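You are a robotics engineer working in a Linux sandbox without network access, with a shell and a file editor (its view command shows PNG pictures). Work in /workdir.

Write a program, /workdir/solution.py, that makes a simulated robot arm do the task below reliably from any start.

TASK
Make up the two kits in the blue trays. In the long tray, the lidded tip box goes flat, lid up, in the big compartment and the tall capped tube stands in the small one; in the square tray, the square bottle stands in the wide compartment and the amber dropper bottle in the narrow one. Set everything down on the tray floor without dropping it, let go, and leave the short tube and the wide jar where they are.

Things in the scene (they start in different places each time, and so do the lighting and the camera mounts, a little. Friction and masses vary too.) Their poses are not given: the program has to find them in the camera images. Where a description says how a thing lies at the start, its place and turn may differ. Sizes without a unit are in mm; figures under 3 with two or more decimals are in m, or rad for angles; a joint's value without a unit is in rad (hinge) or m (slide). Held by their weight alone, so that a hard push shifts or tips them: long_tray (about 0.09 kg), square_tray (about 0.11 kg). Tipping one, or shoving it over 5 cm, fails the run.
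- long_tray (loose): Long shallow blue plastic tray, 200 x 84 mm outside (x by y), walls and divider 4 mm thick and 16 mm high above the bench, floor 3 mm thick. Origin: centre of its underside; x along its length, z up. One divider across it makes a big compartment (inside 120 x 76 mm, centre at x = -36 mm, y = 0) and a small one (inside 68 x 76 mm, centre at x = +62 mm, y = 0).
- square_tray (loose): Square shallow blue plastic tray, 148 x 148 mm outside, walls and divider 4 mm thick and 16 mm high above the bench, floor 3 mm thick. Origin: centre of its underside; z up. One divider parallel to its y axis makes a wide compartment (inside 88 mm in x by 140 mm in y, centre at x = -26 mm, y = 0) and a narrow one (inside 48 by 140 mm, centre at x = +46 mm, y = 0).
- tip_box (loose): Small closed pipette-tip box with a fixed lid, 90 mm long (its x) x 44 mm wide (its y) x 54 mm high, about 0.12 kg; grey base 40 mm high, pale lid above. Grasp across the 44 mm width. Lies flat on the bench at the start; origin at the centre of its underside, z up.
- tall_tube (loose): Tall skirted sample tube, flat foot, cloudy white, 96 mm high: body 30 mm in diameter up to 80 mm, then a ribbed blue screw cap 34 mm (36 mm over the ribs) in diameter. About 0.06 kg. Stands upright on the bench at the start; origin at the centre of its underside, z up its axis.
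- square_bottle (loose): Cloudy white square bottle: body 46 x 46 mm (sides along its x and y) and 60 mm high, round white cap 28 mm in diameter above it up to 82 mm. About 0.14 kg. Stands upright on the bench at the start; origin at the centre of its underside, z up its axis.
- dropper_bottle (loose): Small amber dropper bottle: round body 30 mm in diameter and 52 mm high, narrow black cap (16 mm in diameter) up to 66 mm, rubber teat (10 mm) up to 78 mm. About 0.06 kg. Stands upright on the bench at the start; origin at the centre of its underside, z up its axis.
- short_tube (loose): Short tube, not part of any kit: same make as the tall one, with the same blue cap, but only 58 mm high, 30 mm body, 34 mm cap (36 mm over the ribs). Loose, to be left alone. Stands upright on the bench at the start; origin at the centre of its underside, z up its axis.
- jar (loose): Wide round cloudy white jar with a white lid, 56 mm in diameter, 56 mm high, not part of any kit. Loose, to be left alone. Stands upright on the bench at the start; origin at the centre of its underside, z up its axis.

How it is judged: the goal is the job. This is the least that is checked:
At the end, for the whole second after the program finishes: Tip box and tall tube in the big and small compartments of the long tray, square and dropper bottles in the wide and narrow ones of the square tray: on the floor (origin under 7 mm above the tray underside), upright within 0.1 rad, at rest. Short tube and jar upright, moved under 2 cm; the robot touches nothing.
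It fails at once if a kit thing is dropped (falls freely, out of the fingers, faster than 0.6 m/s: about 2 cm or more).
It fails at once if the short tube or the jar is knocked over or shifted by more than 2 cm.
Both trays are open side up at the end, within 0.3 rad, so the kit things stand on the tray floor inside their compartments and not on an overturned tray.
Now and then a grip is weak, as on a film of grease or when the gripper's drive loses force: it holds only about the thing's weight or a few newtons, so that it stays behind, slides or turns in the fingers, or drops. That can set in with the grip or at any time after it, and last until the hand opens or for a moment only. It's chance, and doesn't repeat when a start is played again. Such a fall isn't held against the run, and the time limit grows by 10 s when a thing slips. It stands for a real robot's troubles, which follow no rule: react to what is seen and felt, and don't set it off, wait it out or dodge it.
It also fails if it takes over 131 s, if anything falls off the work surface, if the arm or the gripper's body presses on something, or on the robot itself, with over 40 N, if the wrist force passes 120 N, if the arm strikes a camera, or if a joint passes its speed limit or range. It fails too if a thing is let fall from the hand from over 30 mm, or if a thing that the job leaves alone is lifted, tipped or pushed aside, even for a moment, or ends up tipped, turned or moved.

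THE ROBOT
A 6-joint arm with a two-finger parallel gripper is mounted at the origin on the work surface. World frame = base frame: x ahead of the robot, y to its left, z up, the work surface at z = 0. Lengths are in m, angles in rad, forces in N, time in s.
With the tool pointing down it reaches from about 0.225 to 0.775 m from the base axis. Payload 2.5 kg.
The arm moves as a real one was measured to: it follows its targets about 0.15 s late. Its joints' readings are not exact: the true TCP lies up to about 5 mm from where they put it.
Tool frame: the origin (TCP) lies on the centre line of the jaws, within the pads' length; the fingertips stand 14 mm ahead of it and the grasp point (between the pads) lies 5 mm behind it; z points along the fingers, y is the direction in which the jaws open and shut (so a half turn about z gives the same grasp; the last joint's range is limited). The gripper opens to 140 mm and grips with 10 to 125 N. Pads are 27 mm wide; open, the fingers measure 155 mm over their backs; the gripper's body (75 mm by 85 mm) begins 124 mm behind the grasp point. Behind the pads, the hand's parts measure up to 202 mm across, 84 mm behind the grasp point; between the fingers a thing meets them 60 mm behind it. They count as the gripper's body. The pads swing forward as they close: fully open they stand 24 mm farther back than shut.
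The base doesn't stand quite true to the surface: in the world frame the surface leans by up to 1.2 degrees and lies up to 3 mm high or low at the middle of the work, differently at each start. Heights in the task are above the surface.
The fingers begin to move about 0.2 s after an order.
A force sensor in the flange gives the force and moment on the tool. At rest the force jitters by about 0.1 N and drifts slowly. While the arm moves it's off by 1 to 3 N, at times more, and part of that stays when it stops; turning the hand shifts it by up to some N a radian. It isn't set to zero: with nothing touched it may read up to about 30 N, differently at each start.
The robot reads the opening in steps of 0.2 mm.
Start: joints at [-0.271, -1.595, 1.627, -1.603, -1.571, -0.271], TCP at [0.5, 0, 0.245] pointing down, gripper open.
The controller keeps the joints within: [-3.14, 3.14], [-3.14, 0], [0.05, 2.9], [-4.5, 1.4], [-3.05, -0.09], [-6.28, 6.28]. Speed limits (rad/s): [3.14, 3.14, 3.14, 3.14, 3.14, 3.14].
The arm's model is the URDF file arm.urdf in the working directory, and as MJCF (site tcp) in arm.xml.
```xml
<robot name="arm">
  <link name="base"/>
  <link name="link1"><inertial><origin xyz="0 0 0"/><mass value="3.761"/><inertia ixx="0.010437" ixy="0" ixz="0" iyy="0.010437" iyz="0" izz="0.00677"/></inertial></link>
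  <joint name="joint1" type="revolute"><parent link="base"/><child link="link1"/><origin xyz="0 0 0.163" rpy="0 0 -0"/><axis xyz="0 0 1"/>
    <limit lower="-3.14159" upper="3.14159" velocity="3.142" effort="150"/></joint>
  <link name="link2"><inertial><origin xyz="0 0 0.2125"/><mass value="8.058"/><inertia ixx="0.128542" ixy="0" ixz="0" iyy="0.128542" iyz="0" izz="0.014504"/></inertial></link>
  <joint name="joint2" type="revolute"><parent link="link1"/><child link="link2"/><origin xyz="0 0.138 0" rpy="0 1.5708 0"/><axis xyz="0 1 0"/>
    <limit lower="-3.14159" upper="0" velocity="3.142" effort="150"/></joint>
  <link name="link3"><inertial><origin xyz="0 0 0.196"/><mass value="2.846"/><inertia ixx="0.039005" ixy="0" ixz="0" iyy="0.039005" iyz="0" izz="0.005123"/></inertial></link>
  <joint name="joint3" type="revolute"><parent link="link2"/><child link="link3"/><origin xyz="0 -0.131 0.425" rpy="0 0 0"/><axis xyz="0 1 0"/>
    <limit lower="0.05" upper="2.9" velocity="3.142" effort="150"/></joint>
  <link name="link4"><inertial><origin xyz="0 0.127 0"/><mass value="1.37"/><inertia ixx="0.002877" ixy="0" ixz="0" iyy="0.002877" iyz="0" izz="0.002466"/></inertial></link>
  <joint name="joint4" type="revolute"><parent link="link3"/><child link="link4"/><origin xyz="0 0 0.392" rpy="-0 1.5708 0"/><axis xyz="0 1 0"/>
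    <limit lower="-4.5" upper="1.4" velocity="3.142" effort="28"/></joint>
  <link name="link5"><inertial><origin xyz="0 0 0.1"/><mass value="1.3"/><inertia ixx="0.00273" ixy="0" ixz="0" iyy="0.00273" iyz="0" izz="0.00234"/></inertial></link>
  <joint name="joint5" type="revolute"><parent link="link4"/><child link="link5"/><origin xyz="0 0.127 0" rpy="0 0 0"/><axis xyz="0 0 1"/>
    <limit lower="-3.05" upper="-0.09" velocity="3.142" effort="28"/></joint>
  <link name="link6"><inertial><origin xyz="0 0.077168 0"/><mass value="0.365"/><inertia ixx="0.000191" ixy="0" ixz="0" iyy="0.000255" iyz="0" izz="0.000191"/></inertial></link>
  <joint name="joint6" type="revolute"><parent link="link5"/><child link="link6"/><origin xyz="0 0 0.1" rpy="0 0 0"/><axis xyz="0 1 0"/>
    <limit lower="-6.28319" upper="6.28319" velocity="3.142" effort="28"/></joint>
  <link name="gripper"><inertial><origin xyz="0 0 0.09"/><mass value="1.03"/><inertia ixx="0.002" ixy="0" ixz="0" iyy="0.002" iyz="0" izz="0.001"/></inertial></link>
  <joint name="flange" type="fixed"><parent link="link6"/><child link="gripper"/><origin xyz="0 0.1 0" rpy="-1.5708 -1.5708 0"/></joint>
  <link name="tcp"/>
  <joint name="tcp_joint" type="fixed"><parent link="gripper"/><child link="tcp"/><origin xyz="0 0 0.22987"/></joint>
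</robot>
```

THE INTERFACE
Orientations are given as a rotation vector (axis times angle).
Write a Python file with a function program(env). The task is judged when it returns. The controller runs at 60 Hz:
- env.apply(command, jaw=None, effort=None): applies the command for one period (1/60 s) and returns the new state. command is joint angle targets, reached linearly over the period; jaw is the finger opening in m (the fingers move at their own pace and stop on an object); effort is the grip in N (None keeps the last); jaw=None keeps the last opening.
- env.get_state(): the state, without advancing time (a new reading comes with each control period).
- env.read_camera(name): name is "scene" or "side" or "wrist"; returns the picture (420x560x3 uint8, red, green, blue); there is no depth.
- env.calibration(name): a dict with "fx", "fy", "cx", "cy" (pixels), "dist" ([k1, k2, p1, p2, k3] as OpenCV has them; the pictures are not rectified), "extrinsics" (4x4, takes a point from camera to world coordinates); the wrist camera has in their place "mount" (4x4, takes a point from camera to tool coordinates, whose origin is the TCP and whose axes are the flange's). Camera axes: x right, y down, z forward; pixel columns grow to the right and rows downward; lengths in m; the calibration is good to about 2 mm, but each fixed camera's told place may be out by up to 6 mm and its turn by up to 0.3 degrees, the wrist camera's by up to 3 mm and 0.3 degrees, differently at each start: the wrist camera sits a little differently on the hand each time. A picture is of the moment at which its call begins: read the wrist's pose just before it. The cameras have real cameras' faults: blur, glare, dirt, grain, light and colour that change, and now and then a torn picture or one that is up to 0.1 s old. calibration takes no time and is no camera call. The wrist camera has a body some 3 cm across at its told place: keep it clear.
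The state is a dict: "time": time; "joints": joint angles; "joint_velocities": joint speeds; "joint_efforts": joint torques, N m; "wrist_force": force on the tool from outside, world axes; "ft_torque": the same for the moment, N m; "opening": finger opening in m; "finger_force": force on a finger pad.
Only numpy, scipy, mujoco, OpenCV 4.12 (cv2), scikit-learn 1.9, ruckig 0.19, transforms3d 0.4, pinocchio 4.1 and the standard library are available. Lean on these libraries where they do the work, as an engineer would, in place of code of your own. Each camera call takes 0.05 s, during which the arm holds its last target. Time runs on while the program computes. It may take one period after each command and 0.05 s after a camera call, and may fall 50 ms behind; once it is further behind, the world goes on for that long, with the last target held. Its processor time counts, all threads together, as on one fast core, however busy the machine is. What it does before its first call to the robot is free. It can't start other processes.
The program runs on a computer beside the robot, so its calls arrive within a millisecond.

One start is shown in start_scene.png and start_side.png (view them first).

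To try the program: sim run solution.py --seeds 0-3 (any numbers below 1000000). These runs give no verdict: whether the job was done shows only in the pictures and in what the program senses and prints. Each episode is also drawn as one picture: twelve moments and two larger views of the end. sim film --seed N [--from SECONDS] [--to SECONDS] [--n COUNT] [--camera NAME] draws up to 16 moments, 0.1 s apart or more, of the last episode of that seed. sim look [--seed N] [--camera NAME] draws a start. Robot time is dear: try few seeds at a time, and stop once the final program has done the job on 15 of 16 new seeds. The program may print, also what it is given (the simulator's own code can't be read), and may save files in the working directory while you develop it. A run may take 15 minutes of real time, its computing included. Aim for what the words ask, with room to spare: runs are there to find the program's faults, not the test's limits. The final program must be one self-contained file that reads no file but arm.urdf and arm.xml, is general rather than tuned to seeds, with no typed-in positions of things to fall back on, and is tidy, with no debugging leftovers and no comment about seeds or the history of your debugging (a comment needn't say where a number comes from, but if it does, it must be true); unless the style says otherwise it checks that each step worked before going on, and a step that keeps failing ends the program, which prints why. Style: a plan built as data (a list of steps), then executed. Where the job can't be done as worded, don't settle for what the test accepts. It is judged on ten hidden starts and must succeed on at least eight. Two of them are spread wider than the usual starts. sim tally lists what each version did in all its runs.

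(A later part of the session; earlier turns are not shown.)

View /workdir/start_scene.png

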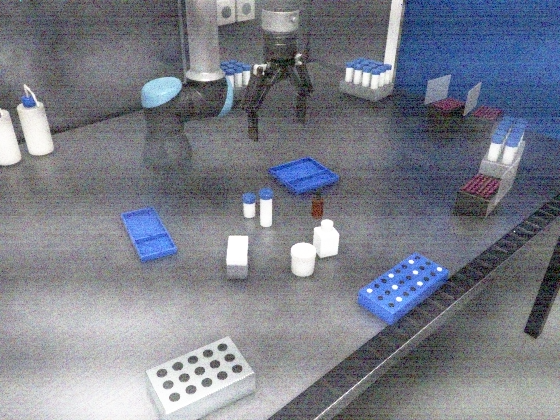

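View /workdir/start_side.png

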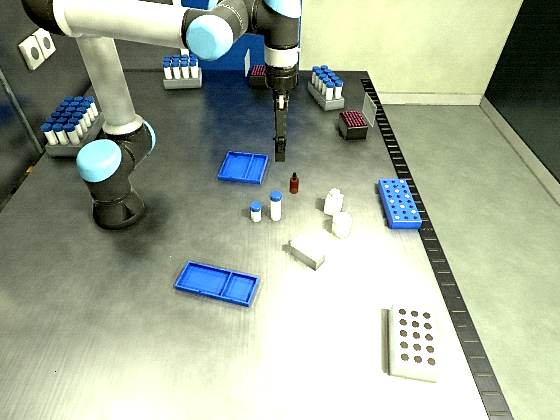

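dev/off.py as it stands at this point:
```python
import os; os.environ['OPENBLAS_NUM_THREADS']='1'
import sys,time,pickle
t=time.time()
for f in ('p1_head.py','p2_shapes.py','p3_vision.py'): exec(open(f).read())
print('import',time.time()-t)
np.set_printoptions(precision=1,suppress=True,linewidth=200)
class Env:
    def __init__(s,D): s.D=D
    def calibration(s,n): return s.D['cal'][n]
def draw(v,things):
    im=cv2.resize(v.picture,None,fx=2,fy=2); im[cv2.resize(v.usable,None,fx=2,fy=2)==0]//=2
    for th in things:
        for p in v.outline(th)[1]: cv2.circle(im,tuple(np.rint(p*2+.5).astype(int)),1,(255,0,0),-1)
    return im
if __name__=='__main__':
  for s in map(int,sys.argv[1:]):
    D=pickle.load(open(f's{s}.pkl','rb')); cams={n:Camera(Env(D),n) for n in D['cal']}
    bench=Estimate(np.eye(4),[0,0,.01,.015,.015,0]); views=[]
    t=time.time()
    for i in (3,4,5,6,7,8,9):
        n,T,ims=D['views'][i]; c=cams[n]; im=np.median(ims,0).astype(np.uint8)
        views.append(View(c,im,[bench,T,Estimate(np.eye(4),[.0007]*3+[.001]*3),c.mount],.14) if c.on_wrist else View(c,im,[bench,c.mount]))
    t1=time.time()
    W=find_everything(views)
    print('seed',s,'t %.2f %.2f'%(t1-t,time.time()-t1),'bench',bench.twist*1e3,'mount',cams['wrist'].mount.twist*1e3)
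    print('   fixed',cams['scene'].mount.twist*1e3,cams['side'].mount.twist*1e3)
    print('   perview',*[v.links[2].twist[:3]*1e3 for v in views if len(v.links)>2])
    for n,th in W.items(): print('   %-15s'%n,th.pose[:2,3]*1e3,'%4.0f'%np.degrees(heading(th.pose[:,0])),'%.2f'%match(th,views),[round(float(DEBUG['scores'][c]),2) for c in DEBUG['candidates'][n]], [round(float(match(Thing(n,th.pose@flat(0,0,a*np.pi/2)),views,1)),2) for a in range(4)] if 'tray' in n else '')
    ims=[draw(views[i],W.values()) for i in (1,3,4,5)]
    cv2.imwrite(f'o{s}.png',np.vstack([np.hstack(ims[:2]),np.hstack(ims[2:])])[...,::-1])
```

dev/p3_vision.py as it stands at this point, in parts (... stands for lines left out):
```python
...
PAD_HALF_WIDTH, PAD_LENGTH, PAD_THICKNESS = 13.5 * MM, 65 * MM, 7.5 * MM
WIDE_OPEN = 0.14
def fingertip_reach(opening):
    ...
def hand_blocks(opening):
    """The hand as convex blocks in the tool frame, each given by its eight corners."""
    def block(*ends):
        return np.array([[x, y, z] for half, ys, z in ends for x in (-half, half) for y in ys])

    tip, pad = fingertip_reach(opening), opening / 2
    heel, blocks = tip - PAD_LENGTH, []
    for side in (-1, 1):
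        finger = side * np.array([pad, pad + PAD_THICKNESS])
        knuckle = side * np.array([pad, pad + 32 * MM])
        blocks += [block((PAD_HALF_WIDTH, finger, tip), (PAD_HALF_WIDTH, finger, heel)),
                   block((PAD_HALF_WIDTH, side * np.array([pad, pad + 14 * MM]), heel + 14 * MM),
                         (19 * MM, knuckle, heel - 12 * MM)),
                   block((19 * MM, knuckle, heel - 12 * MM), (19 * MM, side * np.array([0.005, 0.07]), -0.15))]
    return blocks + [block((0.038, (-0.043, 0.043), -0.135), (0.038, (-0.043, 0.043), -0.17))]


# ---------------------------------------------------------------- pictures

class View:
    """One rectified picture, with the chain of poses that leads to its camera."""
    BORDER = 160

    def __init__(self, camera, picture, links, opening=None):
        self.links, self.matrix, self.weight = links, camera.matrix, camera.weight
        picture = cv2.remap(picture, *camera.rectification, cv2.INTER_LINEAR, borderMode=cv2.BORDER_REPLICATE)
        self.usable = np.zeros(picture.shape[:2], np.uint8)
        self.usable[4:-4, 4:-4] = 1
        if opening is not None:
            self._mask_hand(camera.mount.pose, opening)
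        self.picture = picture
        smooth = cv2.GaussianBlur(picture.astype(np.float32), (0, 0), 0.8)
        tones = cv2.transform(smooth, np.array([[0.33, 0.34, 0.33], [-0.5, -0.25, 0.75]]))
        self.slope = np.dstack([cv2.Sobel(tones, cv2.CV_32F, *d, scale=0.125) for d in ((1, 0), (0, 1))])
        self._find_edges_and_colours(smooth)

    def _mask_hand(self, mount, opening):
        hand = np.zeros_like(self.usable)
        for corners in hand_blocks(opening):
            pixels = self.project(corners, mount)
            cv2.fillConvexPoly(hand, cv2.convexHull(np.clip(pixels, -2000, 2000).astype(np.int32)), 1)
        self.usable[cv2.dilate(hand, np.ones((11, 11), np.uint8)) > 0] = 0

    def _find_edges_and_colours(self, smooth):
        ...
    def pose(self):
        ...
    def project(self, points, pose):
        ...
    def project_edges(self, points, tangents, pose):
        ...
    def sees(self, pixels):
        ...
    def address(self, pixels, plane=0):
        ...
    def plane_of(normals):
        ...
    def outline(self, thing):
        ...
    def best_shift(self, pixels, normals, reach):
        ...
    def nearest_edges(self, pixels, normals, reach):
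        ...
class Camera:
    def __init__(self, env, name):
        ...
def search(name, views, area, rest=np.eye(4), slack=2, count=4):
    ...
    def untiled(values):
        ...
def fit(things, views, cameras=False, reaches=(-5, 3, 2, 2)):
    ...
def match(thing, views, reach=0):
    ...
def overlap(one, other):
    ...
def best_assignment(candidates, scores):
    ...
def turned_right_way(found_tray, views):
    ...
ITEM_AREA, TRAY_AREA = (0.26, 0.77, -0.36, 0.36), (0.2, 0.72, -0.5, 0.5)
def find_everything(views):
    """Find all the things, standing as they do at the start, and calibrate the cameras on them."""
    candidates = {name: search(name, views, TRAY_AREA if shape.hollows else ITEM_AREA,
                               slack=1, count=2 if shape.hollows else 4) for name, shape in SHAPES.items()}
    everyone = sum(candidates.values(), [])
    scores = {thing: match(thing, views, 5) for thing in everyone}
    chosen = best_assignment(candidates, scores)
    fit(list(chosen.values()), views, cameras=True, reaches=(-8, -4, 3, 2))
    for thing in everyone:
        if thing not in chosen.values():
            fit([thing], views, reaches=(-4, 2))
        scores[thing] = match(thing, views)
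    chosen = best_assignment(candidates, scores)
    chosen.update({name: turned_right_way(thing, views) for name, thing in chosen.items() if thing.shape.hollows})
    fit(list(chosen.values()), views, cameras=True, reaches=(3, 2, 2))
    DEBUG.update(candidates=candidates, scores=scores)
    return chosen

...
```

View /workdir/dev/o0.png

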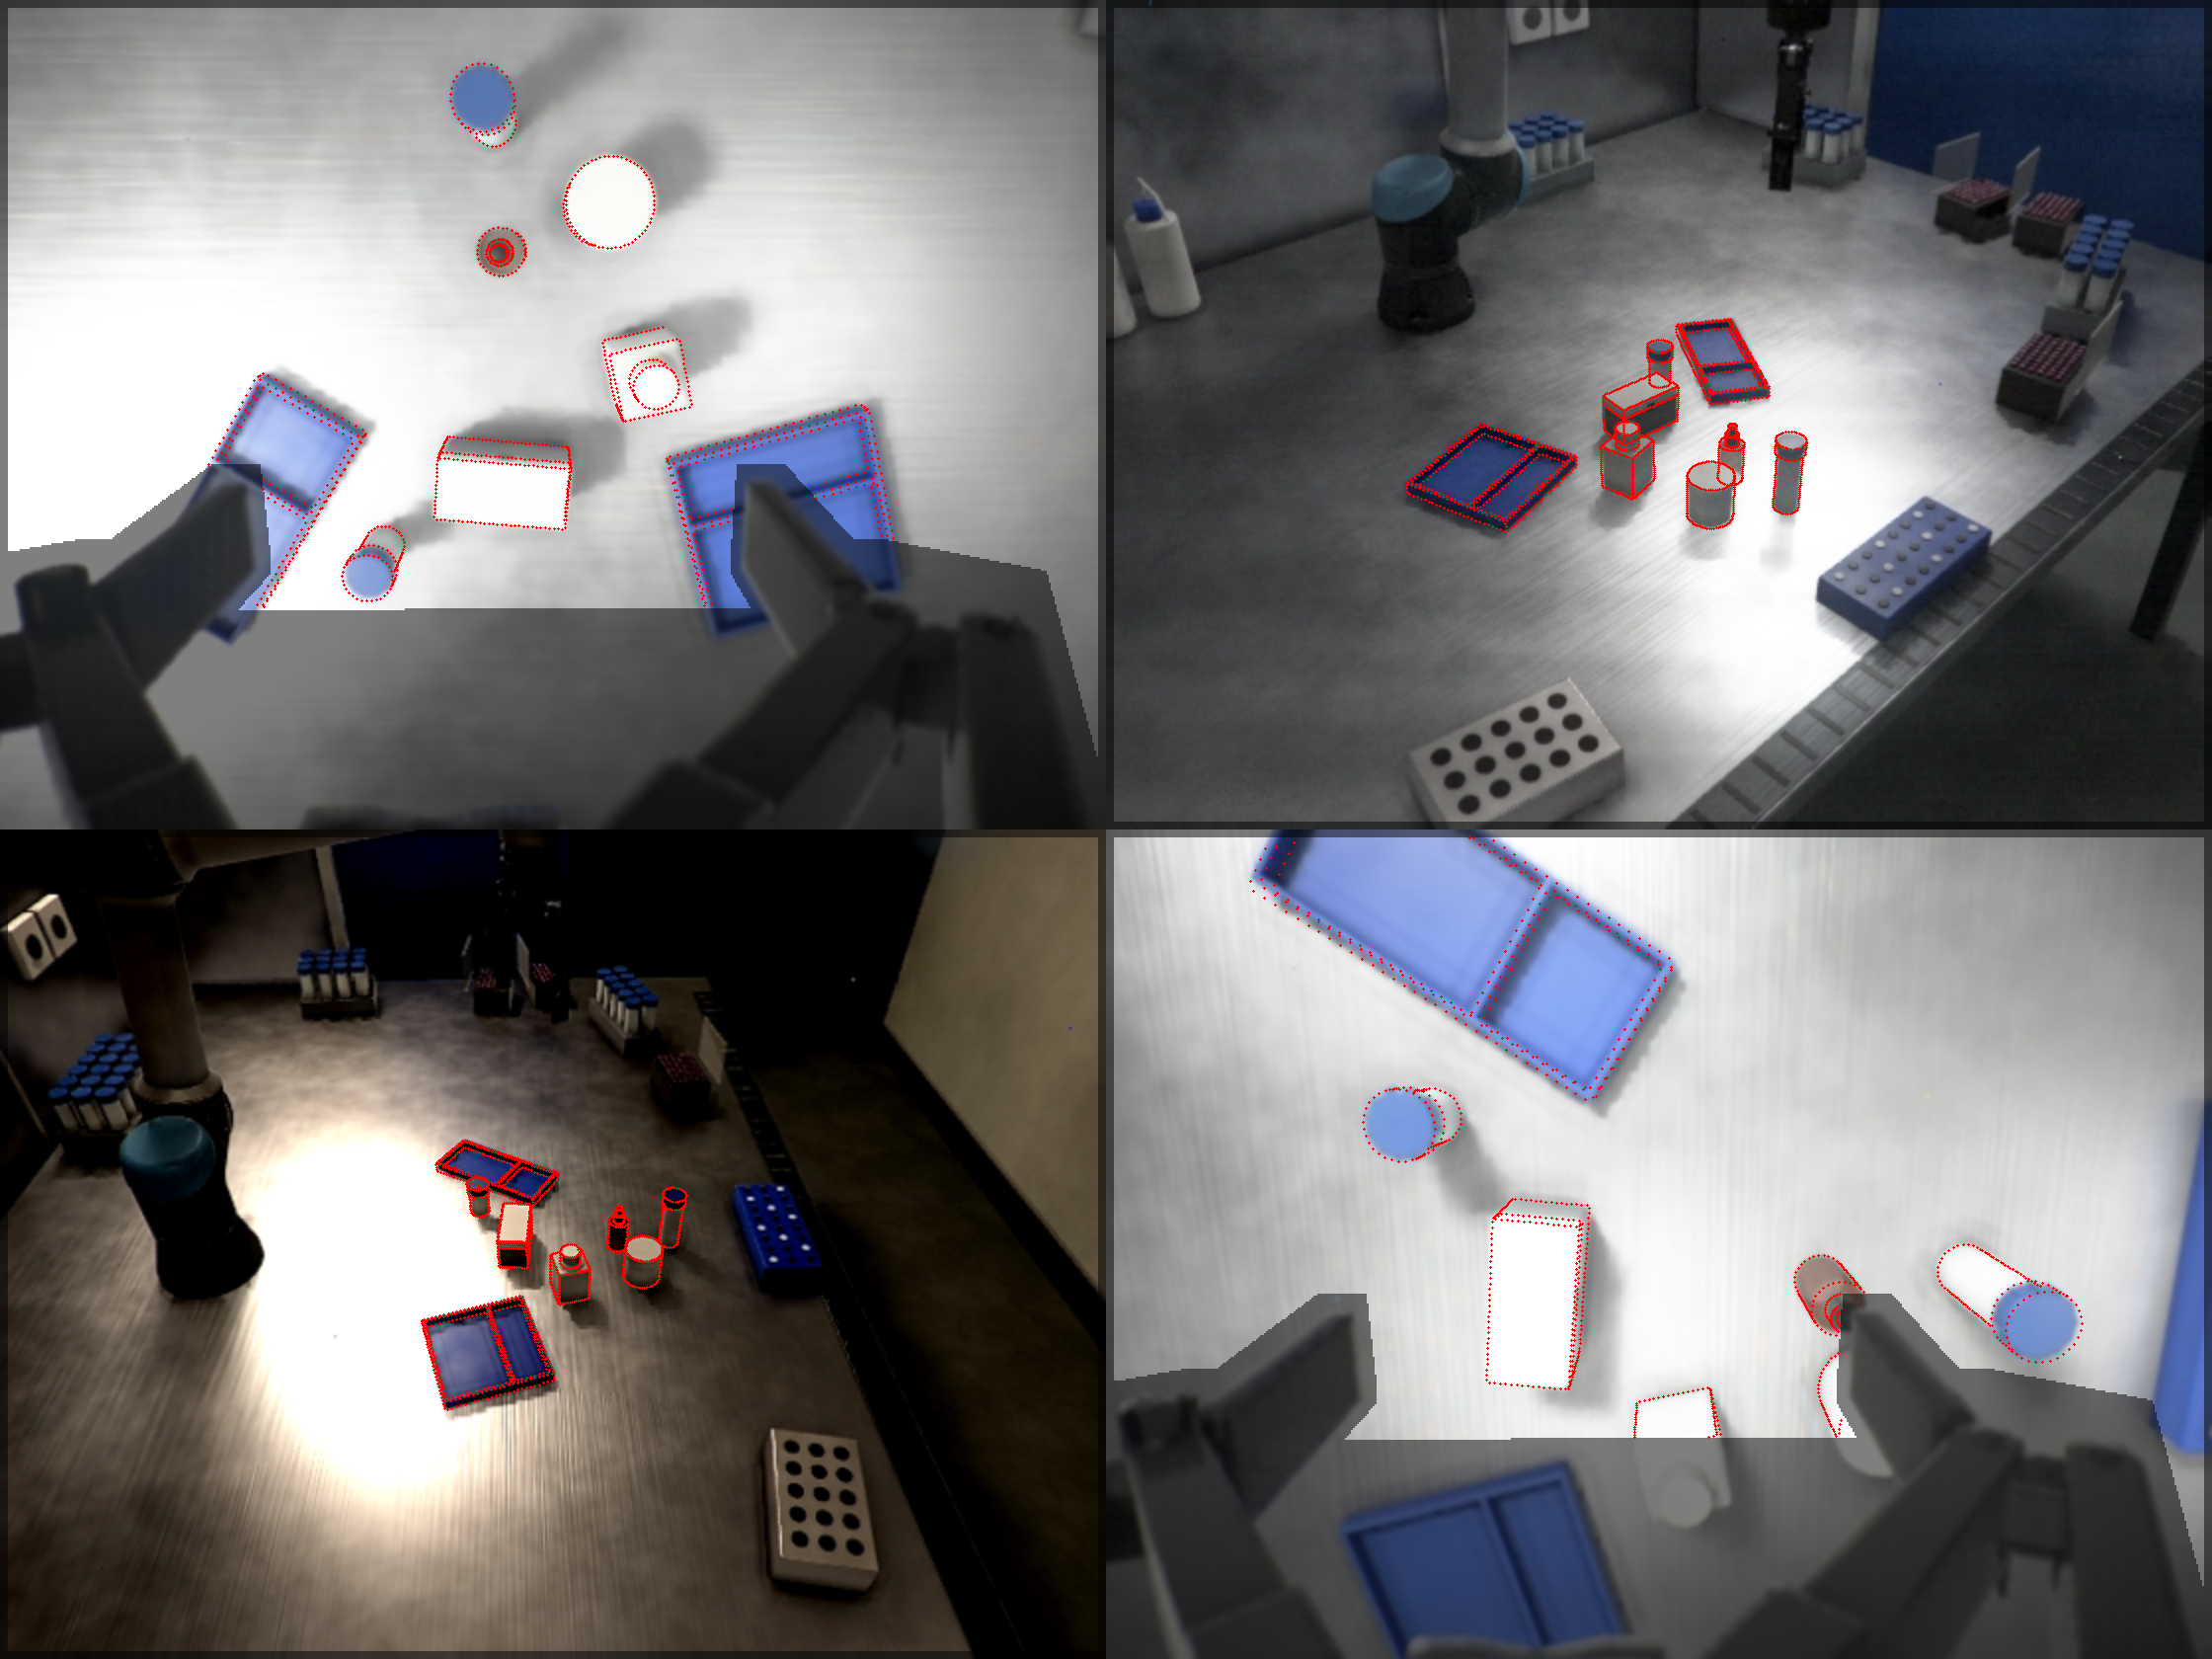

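```bash
cd /workdir/dev; python - <<'E'
s=open('p3_vision.py').read()
s=s.replace("block((0.038, (-0.043, 0.043), -0.135), (0.038, (-0.043, 0.043), -0.17))","block((0.018, (-0.043, 0.043), -0.13), (0.038, (-0.043, 0.043), -0.16))")
s=s.replace('''    def __init__(self, camera, picture, links, opening=None):''','''    def __init__(self, camera, picture, links, tool, opening):''')
s=s.replace('''        if opening is not None:
            self._mask_hand(camera.mount.pose, opening)
''','''        self._mask_hand(tool, opening, 9 if camera.on_wrist else 1)
''')
s=s.replace('''    def _mask_hand(self, mount, opening):''','''    def _mask_hand(self, tool, opening, margin):''')
s=s.replace("self.project(corners, mount)","self.project(moved(tool, corners), self.pose)").replace("np.ones((11, 11), np.uint8)","np.ones((margin, margin), np.uint8)")
s=s.replace("    DEBUG.update(candidates=candidates, scores=scores)\n","").replace("\nDEBUG={}\n","\n\n")
open('p3_vision.py','w').write(s)
E
cat > p4_arm.py <<'E'
# ---------------------------------------------------------------- the arm

PERIOD = 1 / 60
HOME = np.array([-0.271, -1.595, 1.627, -1.603, -1.571, -0.271])
JOINT_LIMITS = np.array([[-3.14, -3.14, 0.25, -4.5, -2.9, -6.28], [3.14, 0, 2.7, 1.4, -0.25, 6.28]])
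JOINT_SPEED = 2.0
GRIP_EFFORT = 45.0
BUMP_FORCE = 18.0


def between(start, end, share):
    """The pose a share of the way from start to end."""
    turn = Rotation.from_matrix(end[:3, :3] @ start[:3, :3].T).as_rotvec()
    pose = frame(rotvec=share * turn) @ start
    pose[:3, 3] = start[:3, 3] + share * (end[:3, 3] - start[:3, 3])
    return pose


def separation(start, end):
    """Distance and angle between two poses."""
    cosine = (np.trace(start[:3, :3].T @ end[:3, :3]) - 1) / 2
    return np.linalg.norm(end[:3, 3] - start[:3, 3]), np.arccos(np.clip(cosine, -1, 1))


def raised(pose, height):
    return frame(UP * height) @ pose


class Arm:
    """Motion, grip and pictures, in the bench frame."""

    def __init__(self, env):
        self.env = env
        self.model = mujoco.MjModel.from_xml_path("arm.xml")
        self.data = mujoco.MjData(self.model)
        self.bench = Estimate(np.eye(4), [0, 0, 0.01, 0.015, 0.015, 0])
        self.cameras = {name: Camera(env, name) for name in ("wrist", "scene", "side")}
        self.state = env.get_state()
        self.command, self.jaw = np.array(self.state["joints"]), WIDE_OPEN
        self.forces = [np.array(self.state["wrist_force"])]

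    def _forward(self, joints):
        self.data.qpos[:] = joints
        mujoco.mj_kinematics(self.model, self.data)
        site, pose = self.data.site("tcp"), np.eye(4)
        pose[:3, :3], pose[:3, 3] = site.xmat.reshape(3, 3), site.xpos
        return pose

    def solve(self, pose, joints):
        """The joint angles near `joints` that put the tool at the pose, or None."""
        goal, joints, jacobian = np.linalg.solve(self.bench.pose, pose), np.array(joints), np.zeros((6, 6))
        for _ in range(30):
            now = self._forward(joints)
            error = np.r_[goal[:3, 3] - now[:3, 3], Rotation.from_matrix(goal[:3, :3] @ now[:3, :3].T).as_rotvec()]
            if np.abs(error).max() < 2e-5:
                return joints if np.all((joints > JOINT_LIMITS[0]) & (joints < JOINT_LIMITS[1])) else None
            mujoco.mj_comPos(self.model, self.data)
            mujoco.mj_jacSite(self.model, self.data, jacobian[:3], jacobian[3:], self.model.site("tcp").id)
            step = np.linalg.lstsq(jacobian, error, rcond=1e-4)[0]
            joints += step / max(1, np.abs(step).max() / 0.5)
        return None

    @property
    def tool(self):
        return self.bench.pose @ self._forward(self.state["joints"])

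    @property
    def opening(self):
        return self.state["opening"]

    def force(self, samples=3):
        return np.mean(self.forces[-samples:], 0)

    def tick(self):
        self.state = self.env.apply(self.command, jaw=self.jaw, effort=GRIP_EFFORT)
        self.forces = self.forces[-20:] + [np.array(self.state["wrist_force"])]

    def wait(self, seconds):
        for _ in range(round(seconds / PERIOD)):
            self.tick()

    def settle(self):
        for _ in range(45):
            self.tick()
            if np.abs(self.state["joints"] - self.command).max() < 6e-4:
                break

    def move(self, *poses, speed=0.5, stop=None):
        """Move the tool smoothly through the poses. Returns False if `stop()` ended the move."""
        last, knots, clock = self.bench.pose @ self._forward(self.command), [self.command], [0.0]
        for pose in poses:
            distance, angle = separation(last, pose)
            count = int(max(distance / 0.015, angle / 0.08)) + 1
            for k in range(1, count + 1):
                joints = self.solve(between(last, pose, k / count), knots[-1])
                if joints is None:
                    raise StepFailed("the move is out of the arm's reach")
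                clock.append(clock[-1] + max(distance / count / speed, angle / count / JOINT_SPEED,
                                             np.abs(joints - knots[-1]).max() / JOINT_SPEED, 1e-6))
                knots.append(joints)
            last = pose
        wish, timing = InputParameter(1), Trajectory(1)
        wish.target_position, wish.max_velocity, wish.max_acceleration, wish.max_jerk = [clock[-1]], [1], [4], [30]
        Ruckig(1).calculate(wish, timing)
        for t in np.arange(PERIOD, timing.duration + PERIOD, PERIOD):
            progress = timing.at_time(min(t, timing.duration))[0][0]
            self.command = np.array([np.interp(progress, clock, angles) for angles in np.transpose(knots)])
            self.tick()
            if stop is not None and stop():
                self._halt()
                return False
        return True

    def _halt(self):
        """Draw the target back to where the lagging arm really is."""
        here = np.array(self.state["joints"])
        for _ in range(30):
            lead = here - self.command
            self.command = self.command + lead / max(1, np.abs(lead).max() / (0.5 * JOINT_SPEED * PERIOD))
            self.tick()
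            if np.allclose(self.command, here):
                break
        self.settle()

    def feels(self, limit):
        """A test for the wrist force having changed by over `limit` from now."""
        rest = self.force(10)
        return lambda: np.linalg.norm(self.force() - rest) > limit

    def set_jaw(self, opening):
        """Order an opening and wait until the fingers get there or stop on something."""
        self.jaw, readings = opening, []
        while len(readings) < 120 and abs(self.opening - opening) > MM:
            self.tick()
            readings.append(self.opening)
            if len(readings) > 24 and np.ptp(readings[-8:]) < 0.3 * MM:
                break

    def look(self, names=("wrist", "scene", "side")):
        """Views from the cameras named. The median of three frames is rid of a torn or old one."""
        self.settle()
        views, flange = [], self._forward(self.state["joints"])
        for name in names:
            camera = self.cameras[name]
            a, b, c = (self.env.read_camera(name) for _ in range(3))
            picture = np.maximum(np.minimum(a, b), np.minimum(np.maximum(a, b), c))
            carrier = [flange, Estimate(np.eye(4), [0.7 * MM] * 3 + [0.001] * 3)] if camera.on_wrist else []
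            views.append(View(camera, picture, [self.bench, *carrier, camera.mount], self.tool, self.opening))
        return views


E
cat > p5_job.py <<'E'
# ---------------------------------------------------------------- choosing grasps and routes

@dataclass(frozen=True)
class Kitting:
    """Where a thing belongs and how it is held. Lengths in m."""
    tray: str
    compartment: int
    along: float            # its place along the tray's y axis
    tip_height: float       # of the fingertips above its underside


KITS = {
    "tall_tube": Kitting("long_tray", 1, 0.0, 0.052),
    "square_bottle": Kitting("square_tray", 0, -0.022, 0.021),
    "dropper_bottle": Kitting("square_tray", 1, 0.022, 0.018),
    "tip_box": Kitting("long_tray", 0, 0.0, 0.018),
}
TRAY_FLOOR = 3 * MM
JAW_MARGIN = 24 * MM                    # the jaws open this much wider than the thing
TRAVEL_HEIGHT = 0.16                    # of the TCP, with the empty hand
CARRY_HEIGHTS = (0.027, 0.075, 0.115)   # of a carried thing's underside; the lowest that is clear is used
TOPPLED = 0.8                           # a thing that leans more than this is lying down


def hand_points(opening):
    """Points all over the hand, the wrist camera and the wrist, in the tool frame."""
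    shares, points = np.linspace(0, 1, 7)[:, None, None], []
    for corners in hand_blocks(opening):
        ends = [np.vstack([end, (end[:2] + end[2:]) / 2]) for end in (corners[:4], corners[4:])]
        points.append((ends[0] * shares + ends[1] * (1 - shares)).reshape(-1, 3))
    ring = np.array([[np.cos(a), np.sin(a), 0] for a in np.arange(8) * np.pi / 4])
    points += [0.025 * ring + (0.08, 0.016, -0.2), 0.045 * ring - 0.2 * UP, 0.065 * ring - 0.28 * UP]
    return np.vstack(points)


def clearance(points, obstacles):
    return min(thing.distance(points).min() for thing in obstacles)


def width_between_jaws(shape, grasp):
    """`grasp` is the tool's pose in the thing's frame."""
    return 2 * (shape.radius if shape.period == 0 else np.abs(grasp[:2, 1]) @ shape.half)


def top_grasps(thing):
    """Tool poses, in the thing's frame, that take it from above."""
    step = thing.shape.period or np.pi / 12
    height = KITS[thing.name].tip_height + fingertip_reach(2 * thing.shape.half[1])
    return [pointing_down(0, 0, height, yaw) for yaw in np.arange(0, 2 * np.pi - 0.01, step)]


def righting_grasps(thing):
    """Slanting grasps of a lying thing, from its top end, so that a quarter turn stands it up."""
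    shape, up = thing.shape, thing.pose[2, :3] * (1, 1, 0)
    up = unit(up if shape.period == 0 else up * (np.abs(up) == np.abs(up).max()))
    across, body, grasps = np.cross(UP, up), shape.parts[0], []
    depth = shape.half @ np.abs(up[:2]) if shape.period else body.half[0]
    station = {"tall_tube": 0.056, "tip_box": 0.03}.get(thing.name, 0.032)
    for slant, side, lift in itertools.product(np.radians([45, 35, 55, 25]), (1, -1), (0, 4 * MM)):
        fingers = -UP * np.sin(slant) - up * np.cos(slant)
        tip_level = max(5 * MM + PAD_HALF_WIDTH * np.sin(slant) - depth, -8 * MM) + lift
        grasp = np.eye(4)
        grasp[:3, :3] = np.c_[np.cross(side * across, fingers), side * across, fingers]
        grasp[:3, 3] = UP * station + up * tip_level - fingers * fingertip_reach(width_between_jaws(shape, grasp))
        grasps.append(grasp)
    return grasps


def find_route(start, goal, radius, obstacles):
    """A smooth way over the bench that keeps away from things, and the room at each point of it."""
    cell = 8 * MM
    xs, ys = np.arange(0.1, 0.85, cell), np.arange(-0.62, 0.62, cell)
    grid = np.stack(np.meshgrid(xs, ys, indexing="ij"), -1)
    reach = np.linalg.norm(grid, axis=2)
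    room, cost = np.full(reach.shape, 0.1), 1 + 30.0 * ((reach < 0.28) | (reach > 0.76) | (grid[..., 0] > 0.75))
    for thing in obstacles:
        level = MM if thing.shape.hollows else thing.centre[2]
        near = np.linalg.norm(grid - thing.centre[:2], axis=2) < 0.2
        gap = thing.distance(np.c_[grid[near], np.full(near.sum(), level)]) - radius
        if thing.shape.hollows:
            cost[near] += 1.5 * (gap < 0)
        else:
            room[near] = np.minimum(room[near], gap)
    cost = (cost + 20 * np.clip(1 - room / 0.04, 0, None) ** 3).ravel()
    index = np.arange(cost.size).reshape(room.shape)
    links = [(index[:-1], index[1:], 1), (index[:, :-1], index[:, 1:], 1),
             (index[:-1, :-1], index[1:, 1:], np.sqrt(2)), (index[:-1, 1:], index[1:, :-1], np.sqrt(2))]
    graph = sum(sparse.csr_matrix((length * (cost[a.ravel()] + cost[b.ravel()]), (a.ravel(), b.ravel())),
                                  shape=(cost.size,) * 2) for a, b, length in links)
    first, last = (np.linalg.norm(grid - end, axis=2).argmin() for end in (start, goal))
    before, nodes = dijkstra(graph, directed=False, indices=last, return_predecessors=True)[1], [first]
    while nodes[-1] != last:
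        nodes.append(before[nodes[-1]])
    points = np.vstack([[start] * 6, grid.reshape(-1, 2)[nodes], [goal] * 6])
    points = np.vstack([ndimage.gaussian_filter1d(points, 2, axis=0, mode="nearest")[2::2], goal])
    return points, ndimage.map_coordinates(room, ((points - (xs[0], ys[0])) / cell).T, order=1, mode="nearest")


# ---------------------------------------------------------------- the steps

SURVEY_POSES = [(0.52, -0.06, 0.24, -1.4), (0.50, -0.27, 0.30, -0.6), (0.56, 0.0, 0.33, 0.0),
                (0.50, 0.27, 0.30, 0.6), (0.52, 0.06, 0.24, 1.4)]
FOUND = 0.12            # the least match at which a thing counts as seen


class Job:
    """What is known about the scene, and the steps that act on it. Each raises StepFailed if need be."""

    def __init__(self, env):
        self.arm = Arm(env)
        self.things = {}
        self.grasp = self.width = None      # the tool's pose in the held thing's frame; the jaws' opening on it
        self.displaced = set()              # things that may not be where they were last seen

    def others(self, name):
        return [thing for thing in self.things.values() if thing.name != name]

    def report(self, text):
        print(f"{self.arm.state['time']:6.1f} s  {text}")

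    def slot(self, name):
        kit = KITS[name]
        found_tray = self.things[kit.tray]
        return found_tray.pose @ flat(found_tray.shape.hollows[kit.compartment].centre[0], kit.along, z=TRAY_FLOOR)

    def travel(self, pose):
        """Take the empty hand to a pose above the things."""
        arm = self.arm
        if arm.tool[2, 3] < TRAVEL_HEIGHT - 5 * MM:
            arm.move(raised(arm.tool, TRAVEL_HEIGHT - arm.tool[2, 3]), speed=0.25)
        arm.jaw = WIDE_OPEN
        start, middle = arm.tool, between(arm.tool, pose, 0.5)
        middle[:2, 3] = unit(middle[:2, 3]) * np.mean([np.hypot(*end[:2, 3]) for end in (start, pose)])
        shares = np.linspace(0, 1, 9)[1:]
        arm.move(*[between(between(start, middle, s), between(middle, pose, s), s) for s in shares])
        arm.set_jaw(WIDE_OPEN)

    def refine(self, name, views, shift=3 * MM):
        """Fit a thing again from its last pose; the new pose is kept if the views bear it out."""
        old = self.things[name]
        thing = Thing(name, old.place.pose, old.rest)
        thing.place.sigma[:2] = shift
        fit([thing], views, reaches=(-round(2000 * shift), 3, 2))
        score = match(thing, views, 1)
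        if score > FOUND:
            self.things[name] = thing
        return score > FOUND

    def survey(self):
        views = []
        for x, y, z, yaw in SURVEY_POSES:
            self.travel(pointing_down(x, y, z, yaw))
            views += self.arm.look(("wrist", "scene", "side") if y > 0.2 else ("wrist",))
        self.things = find_everything(views)
        unseen = [name for name, thing in self.things.items() if match(thing, views) < FOUND]
        if unseen:
            raise StepFailed("could not find " + ", ".join(unseen))

    def best_pose(self, options, opening, obstacles):
        """Of (tool pose, penalty) options, the index of a reachable one with the most room."""
        hand, ranked = hand_points(opening), []
        for k, (pose, penalty) in enumerate(options):
            points = moved(pose, hand)
            room = min(clearance(points, [thing for thing in obstacles if not thing.shape.hollows]), 0.025)
            low = min(clearance(points, [thing for thing in obstacles if thing.shape.hollows]), points[:, 2].min())
            if room > 2 * MM and low > MM:
                ranked.append((room - penalty - 1.5 * MM * separation(self.arm.tool, pose)[1], k))
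        for _, k in sorted(ranked, reverse=True):
            pose = options[k][0]
            joints = self.arm.solve(pose, self.arm.command)
            if joints is not None and abs(joints[5]) < 4.5 and self.arm.solve(raised(pose, 0.13), joints) is not None:
                return k
        return None

    def choose_grasp(self, name):
        thing = self.things[name]
        lying = lean(thing.pose) > TOPPLED
        grasps = righting_grasps(thing) if lying else top_grasps(thing)
        options = [(thing.pose @ grasp, k * MM if lying else 0) for k, grasp in enumerate(grasps)]
        for margin in (JAW_MARGIN, JAW_MARGIN / 2):
            opening = width_between_jaws(thing.shape, grasps[0]) + margin
            k = self.best_pose(options, opening, self.others(name))
            if k is not None:
                return grasps[k], opening
        raise StepFailed("no grasp is clear and within reach")

    def approach(self, name):
        """Hover over the thing and measure it from there."""
        self.grasp, self.approach_opening = self.choose_grasp(name)
        tool = self.things[name].pose @ self.grasp
        self.travel(raised(tool, TRAVEL_HEIGHT - tool[2, 3]))
        if not self.refine(name, self.arm.look()):
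            raise StepFailed("it is not where it was last seen")

    def take(self, name):
        arm, thing = self.arm, self.things[name]
        tool = thing.pose @ self.grasp
        arm.set_jaw(self.approach_opening)
        if not arm.move(tool, speed=0.15, stop=arm.feels(BUMP_FORCE / 2)):
            raise StepFailed("the hand met something on the way down")
        arm.settle()
        arm.set_jaw(0.0)
        self.width = arm.opening
        if abs(self.width - width_between_jaws(thing.shape, self.grasp)) > 7 * MM:
            raise StepFailed(f"the jaws closed to {self.width / MM:.0f} mm")

    def grip_lost(self):
        return self.arm.opening < self.width - 4 * MM

    def check_hold(self, name, views):
        """Measure how the thing sits in the fingers, in which it can slide and turn."""
        if self.grip_lost():
            raise StepFailed("it slipped out of the fingers")
        tool, rest = self.arm.tool, np.linalg.inv(self.grasp)
        sigma = [3 * MM, MM, 5 * MM, 0.005, 0.05, 0.005]
        options = [Thing(name, raised(tool, -slide) @ frame(rotvec=(0, turn, 0)), rest, sigma)
                   for slide in np.arange(0, 0.045, 0.004) for turn in (0, -0.15, 0.15)]
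        held, rival = options[0], max(options, key=lambda option: match(option, views, 1))
        for thing in {held, rival}:
            fit([thing], views, reaches=(3, 2, 2))
        DEBUG(name, views, held, rival, tool)
        if match(rival, views) > max(match(held, views) + 0.05, FOUND):
            self.grasp = np.linalg.solve(rival.pose, tool)
            self.report(f"{name} has shifted in the fingers")
            if moved(rival.pose, rival.shape.points)[:, 2].min() < 8 * MM:
                raise StepFailed("it slid down in the fingers")

    def held_pose(self):
        return self.arm.tool @ np.linalg.inv(self.grasp)

    def lift(self, name):
        if not self.arm.move(raised(self.arm.tool, CARRY_HEIGHTS[0]), speed=0.1, stop=self.grip_lost):
            raise StepFailed("it slipped out of the fingers")
        self.check_hold(name, self.arm.look())

    def carry(self, name):
        """Bring the thing over its slot, as low as the way allows, so that a slip is a short fall."""
        arm, shape, others = self.arm, SHAPES[name], self.others(name)
        slot, step = self.slot(name), shape.period or np.pi / 12
        turns = np.arange(0, 2 * np.pi - 0.01, step)
        tools = [slot @ flat(0, 0, turn) @ self.grasp for turn in turns]
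        k = self.best_pose([(tool, 0) for tool in tools], self.width + JAW_MARGIN, others)
        if k is None:
            raise StepFailed("there is no room to set it down")
        self.turn = turns[k]
        start, goal = self.held_pose(), slot @ flat(0, 0, self.turn)
        radius = max(shape.radius, np.hypot(self.width / 2 + PAD_THICKNESS, PAD_HALF_WIDTH))
        points, room = find_route(start[:2, 3], goal[:2, 3], radius, others)
        progress = np.cumsum(np.linalg.norm(np.diff(points, axis=0, prepend=points[:1]), axis=1)
                             * np.clip(room, MM, 0.02)) + 1e-9
        route = [between(start, goal, share) for share in progress / progress[-1]]
        load = np.vstack([shape.points, moved(self.grasp, hand_points(self.width))])
        for pose, point in zip(route, points):
            pose[:3, 3] = *point, 0
            pose[2, 3] = -moved(pose, shape.points)[:, 2].min()
        swept = np.vstack([moved(pose, load[::2]) for pose in route])
        height = next((h for h in CARRY_HEIGHTS if clearance(swept + h * UP, others) > 7 * MM), CARRY_HEIGHTS[-1])
        self.report(f"carrying {name} {height / MM:.0f} mm above the bench")
        route = [raised(pose, height) @ self.grasp for pose in route]
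        bumped = arm.feels(BUMP_FORCE)
        for leg in (route[:1], route[1:], [raised(goal, CARRY_HEIGHTS[0] - TRAY_FLOOR) @ self.grasp]):
            if not arm.move(*leg, speed=0.2, stop=lambda: self.grip_lost() or bumped()):
                raise StepFailed("it slipped out of the fingers" if self.grip_lost() else "it bumped into something")
        views = arm.look()
        self.refine(KITS[name].tray, views)
        self.check_hold(name, views)

    def touch_down(self, tool):
        """Lower the held thing until it is felt to rest, at most a little past the given tool pose."""
        arm = self.arm
        if arm.move(raised(tool, 7 * MM), speed=0.06, stop=arm.feels(6.0)):
            arm.settle()
            arm.wait(0.15)
            felt = not arm.move(raised(tool, -5 * MM), speed=0.012, stop=arm.feels(3.0))
            arm.settle()
            self.report(f"touch {felt} at {(arm.tool[2,3]-tool[2,3])/MM:.1f}")

    def let_go(self):
        self.arm.set_jaw(min(self.width + JAW_MARGIN, WIDE_OPEN))
        self.width = None

    def set_down(self, name):
        goal = self.slot(name) @ flat(0, 0, self.turn)
        self.touch_down(goal @ self.grasp)
        self.let_go()
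        self.things[name] = Thing(name, goal)

    def inspect(self, name):
        self.travel(raised(self.arm.tool, TRAVEL_HEIGHT - self.arm.tool[2, 3]))
        views = self.arm.look()
        self.refine(KITS[name].tray, views)
        ok = self.refine(name, views, 5 * MM)
        self.report(f"{name} {ok} {match(self.things[name], views):.2f} off {np.linalg.solve(self.slot(name), self.things[name].pose)[:3,3].round(4)}")


def DEBUG(*a): pass


def program(env):
    job = Job(env)
    job.survey()
    for name in KITS:
        for step in (job.approach, job.take, job.lift, job.carry, job.set_down, job.inspect):
            try:
                step(name)
            except StepFailed as e:
                job.report(f"FAILED {step.__name__} {name}: {e}")
                job.arm.wait(1)
                return
    job.report("done")
E
cat > wrap.py <<'E'

# ---- dev wrapper
import pickle,traceback
_program=program
class Rec:
    def __init__(s,env): s.e=env; s.log=[]; s.pics=[]
    def apply(s,c,**k):
        st=s.e.apply(c,**k); s.log.append(np.r_[st['time'],st['opening'],st['finger_force'],st['wrist_force'],st['joints'],k.get('jaw')]); return st
    def __getattr__(s,n): return getattr(s.e,n)
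LOOKS=[];HOLDS=[]
_vi=View.__init__
def vi(s,camera,picture,links,tool,opening):
    _vi(s,camera,picture,links,tool,opening); LOOKS.append((camera.name,picture,s,tool,opening,R.log[-1][0],dict(JOB[0].things),JOB[0].grasp))
View.__init__=vi
JOB=[]
_ji=Job.__init__
def ji(s,env): JOB.append(s); _ji(s,env)
Job.__init__=ji
def DEBUG(name,views,held,rival,tool):
    print('      hold %.2f %s rival %.2f %s w=%.1f'%(match(held,views),(held.place.twist*1e3).round(1),match(rival,views),(np.linalg.solve(tool,rival.place.pose)[:3,3]*1e3).round(1),JOB[0].width*1e3))
def program(env):
    global R
    R=Rec(env)
    try: _program(R)
    except Exception: print(traceback.format_exc())
    finally:
        k=int(abs(env.calibration("scene")["extrinsics"][:3,3].sum())*1e6); print('id',k)
        pickle.dump(dict(log=np.array(R.log),cal={n:env.calibration(n) for n in('wrist','scene','side')},looks=[(n,p,v.pose,T,o,t,{a:b.pose for a,b in th.items()},g) for n,p,v,T,o,t,th,g in LOOKS]),open(f'/workdir/dev/r_{k}.pkl','wb'))
E
cat > mk.sh <<'E'
cd /workdir/dev; cat p1_head.py p2_shapes.py p3_vision.py p4_arm.py p5_job.py > ../solution.py; cat ../solution.py wrap.py > trial.py
E
sh mk.sh; cd ..; time sim run dev/trial.py --seeds 0-1
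```

```text
seed 0: ran (60.6 s, 2.53 s of it while the program computed)
  peaks (forces smoothed over 0.04 s; joint_speed as a share of its limit): {'wrist_N': 14.78, 'joint_speed': 0.63}
  printed:
          hold 0.23 [-0.4  0.3 -0.4  3.3 18.3  0.1] rival 0.23 [-0.4  0.3 -0.4] w=32.4
      14.1 s  carrying tall_tube 27 mm above the bench
          hold 0.22 [-0.1  0.2 -0.6  1.7 12.7  0. ] rival 0.23 [1.  0.2 0.5] w=32.4
      19.5 s  touch True at -0.2
      21.1 s  tall_tube True 0.25 off [-0.0003  0.0004  0.    ]
          hold 0.17 [ 0.6  0.7 -1.5  2.7 -7.7 -0.3] rival 0.17 [ 0.6  0.7 -1.5] w=44.9
      26.6 s  carrying square_bottle 27 mm above the bench
          hold 0.14 [ 0.2  1.  -1.2 -0.7 -4.2 -0.2] rival 0.14 [ 0.2  1.  -1.2] w=44.9
      31.5 s  touch True at 1.0
      33.2 s  square_bottle True 0.16 off [0.001  0.0003 0.    ]
          hold 0.09 [  1.    0.9  -1.7   0.2 -30.7   0. ] rival 0.10 [ 0.8  1.1 -0.7] w=28.0
      38.8 s  carrying dropper_bottle 27 mm above the bench
          hold -0.01 [  0.8   0.9  -1.6   0.2 -21.6  -0. ] rival -0.01 [ 0.8  0.9 -1.6] w=28.0
      44.0 s  touch True at 1.0
      45.8 s  dropper_bottle False -0.02 off [-0.     -0.0004 -0.    ]
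          hold 0.29 [-0.2  1.2 -1.3  0.6  3.6 -0.5] rival 0.29 [-0.2  1.2 -1.3] w=42.8
      51.0 s  carrying tip_box 27 mm above the bench
          hold 0.18 [ -0.4   1.3  -0.7   0.1 -13.9   1.7] rival 0.18 [-0.4  1.3 -0.7] w=42.8
      57.0 s  touch True at -0.2
      58.8 s  tip_box True 0.26 off [0.0003 0.0016 0.    ]
      58.8 s  done
    id 1301322
seed 1: ran (62.73 s, 2.19 s of it while the program computed)
  peaks (forces smoothed over 0.04 s; joint_speed as a share of its limit): {'wrist_N': 11.15, 'joint_speed': 0.63}
  printed:
          hold 0.36 [-0.  -0.4  0.3  0.3 -0.4  0.1] rival 0.36 [-0.  -0.4  0.3] w=32.5
      13.9 s  carrying tall_tube 27 mm above the bench
          hold 0.32 [-0.5 -0.3  0.6 -0.9  9.6  0.1] rival 0.32 [-0.5 -0.3  0.6] w=32.5
      18.8 s  touch True at 0.6
      20.5 s  tall_tube True 0.33 off [ 0.0007 -0.0005  0.    ]
          hold 0.21 [-0.1  0.4 -3.  -1.2 -9.5 -1. ] rival 0.21 [-0.1  0.4 -3. ] w=45.1
      26.0 s  carrying square_bottle 27 mm above the bench
          hold 0.16 [ -0.4   0.1  -2.2  -2.3 -11.6  -0.6] rival 0.16 [-0.4  0.1 -2.2] w=45.1
      32.2 s  touch True at 1.5
      33.9 s  square_bottle True 0.17 off [ 0.0003 -0.0003 -0.    ]
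          hold 0.17 [  0.3   0.1  -2.1  -0.3 -17.6   0. ] rival 0.17 [ 0.3  0.1 -2.1] w=28.2
      39.5 s  carrying dropper_bottle 27 mm above the bench
          hold 0.01 [ 0.  -0.2 -1.4 -0.5 -9.4  0. ] rival 0.01 [ 0.  -0.2 -1.4] w=28.2
      45.0 s  touch True at 1.4
      46.8 s  dropper_bottle False 0.05 off [-0.0002  0.0003 -0.    ]
          hold 0.34 [ 0.1  0.2  0.1  0.4 -0.8 -0.5] rival 0.34 [0.1 0.2 0.1] w=43.0
      52.8 s  carrying tip_box 27 mm above the bench
          hold 0.23 [ 0.4  0.1 -1.   0.1 -8.5  2. ] rival 0.23 [ 0.4  0.1 -1. ] w=43.0
      59.2 s  touch True at 1.2
      61.0 s  tip_box True 0.35 off [0.0008 0.     0.    ]
      61.0 s  done
    id 1259766
seed 0 drawn, picture: /workdir/pics/film_13_0.png
seed 1 drawn, picture: /workdir/pics/film_13_1.png
2 run

real	1m23.588s
user	0m0.019s
sys	0m0.007s
```

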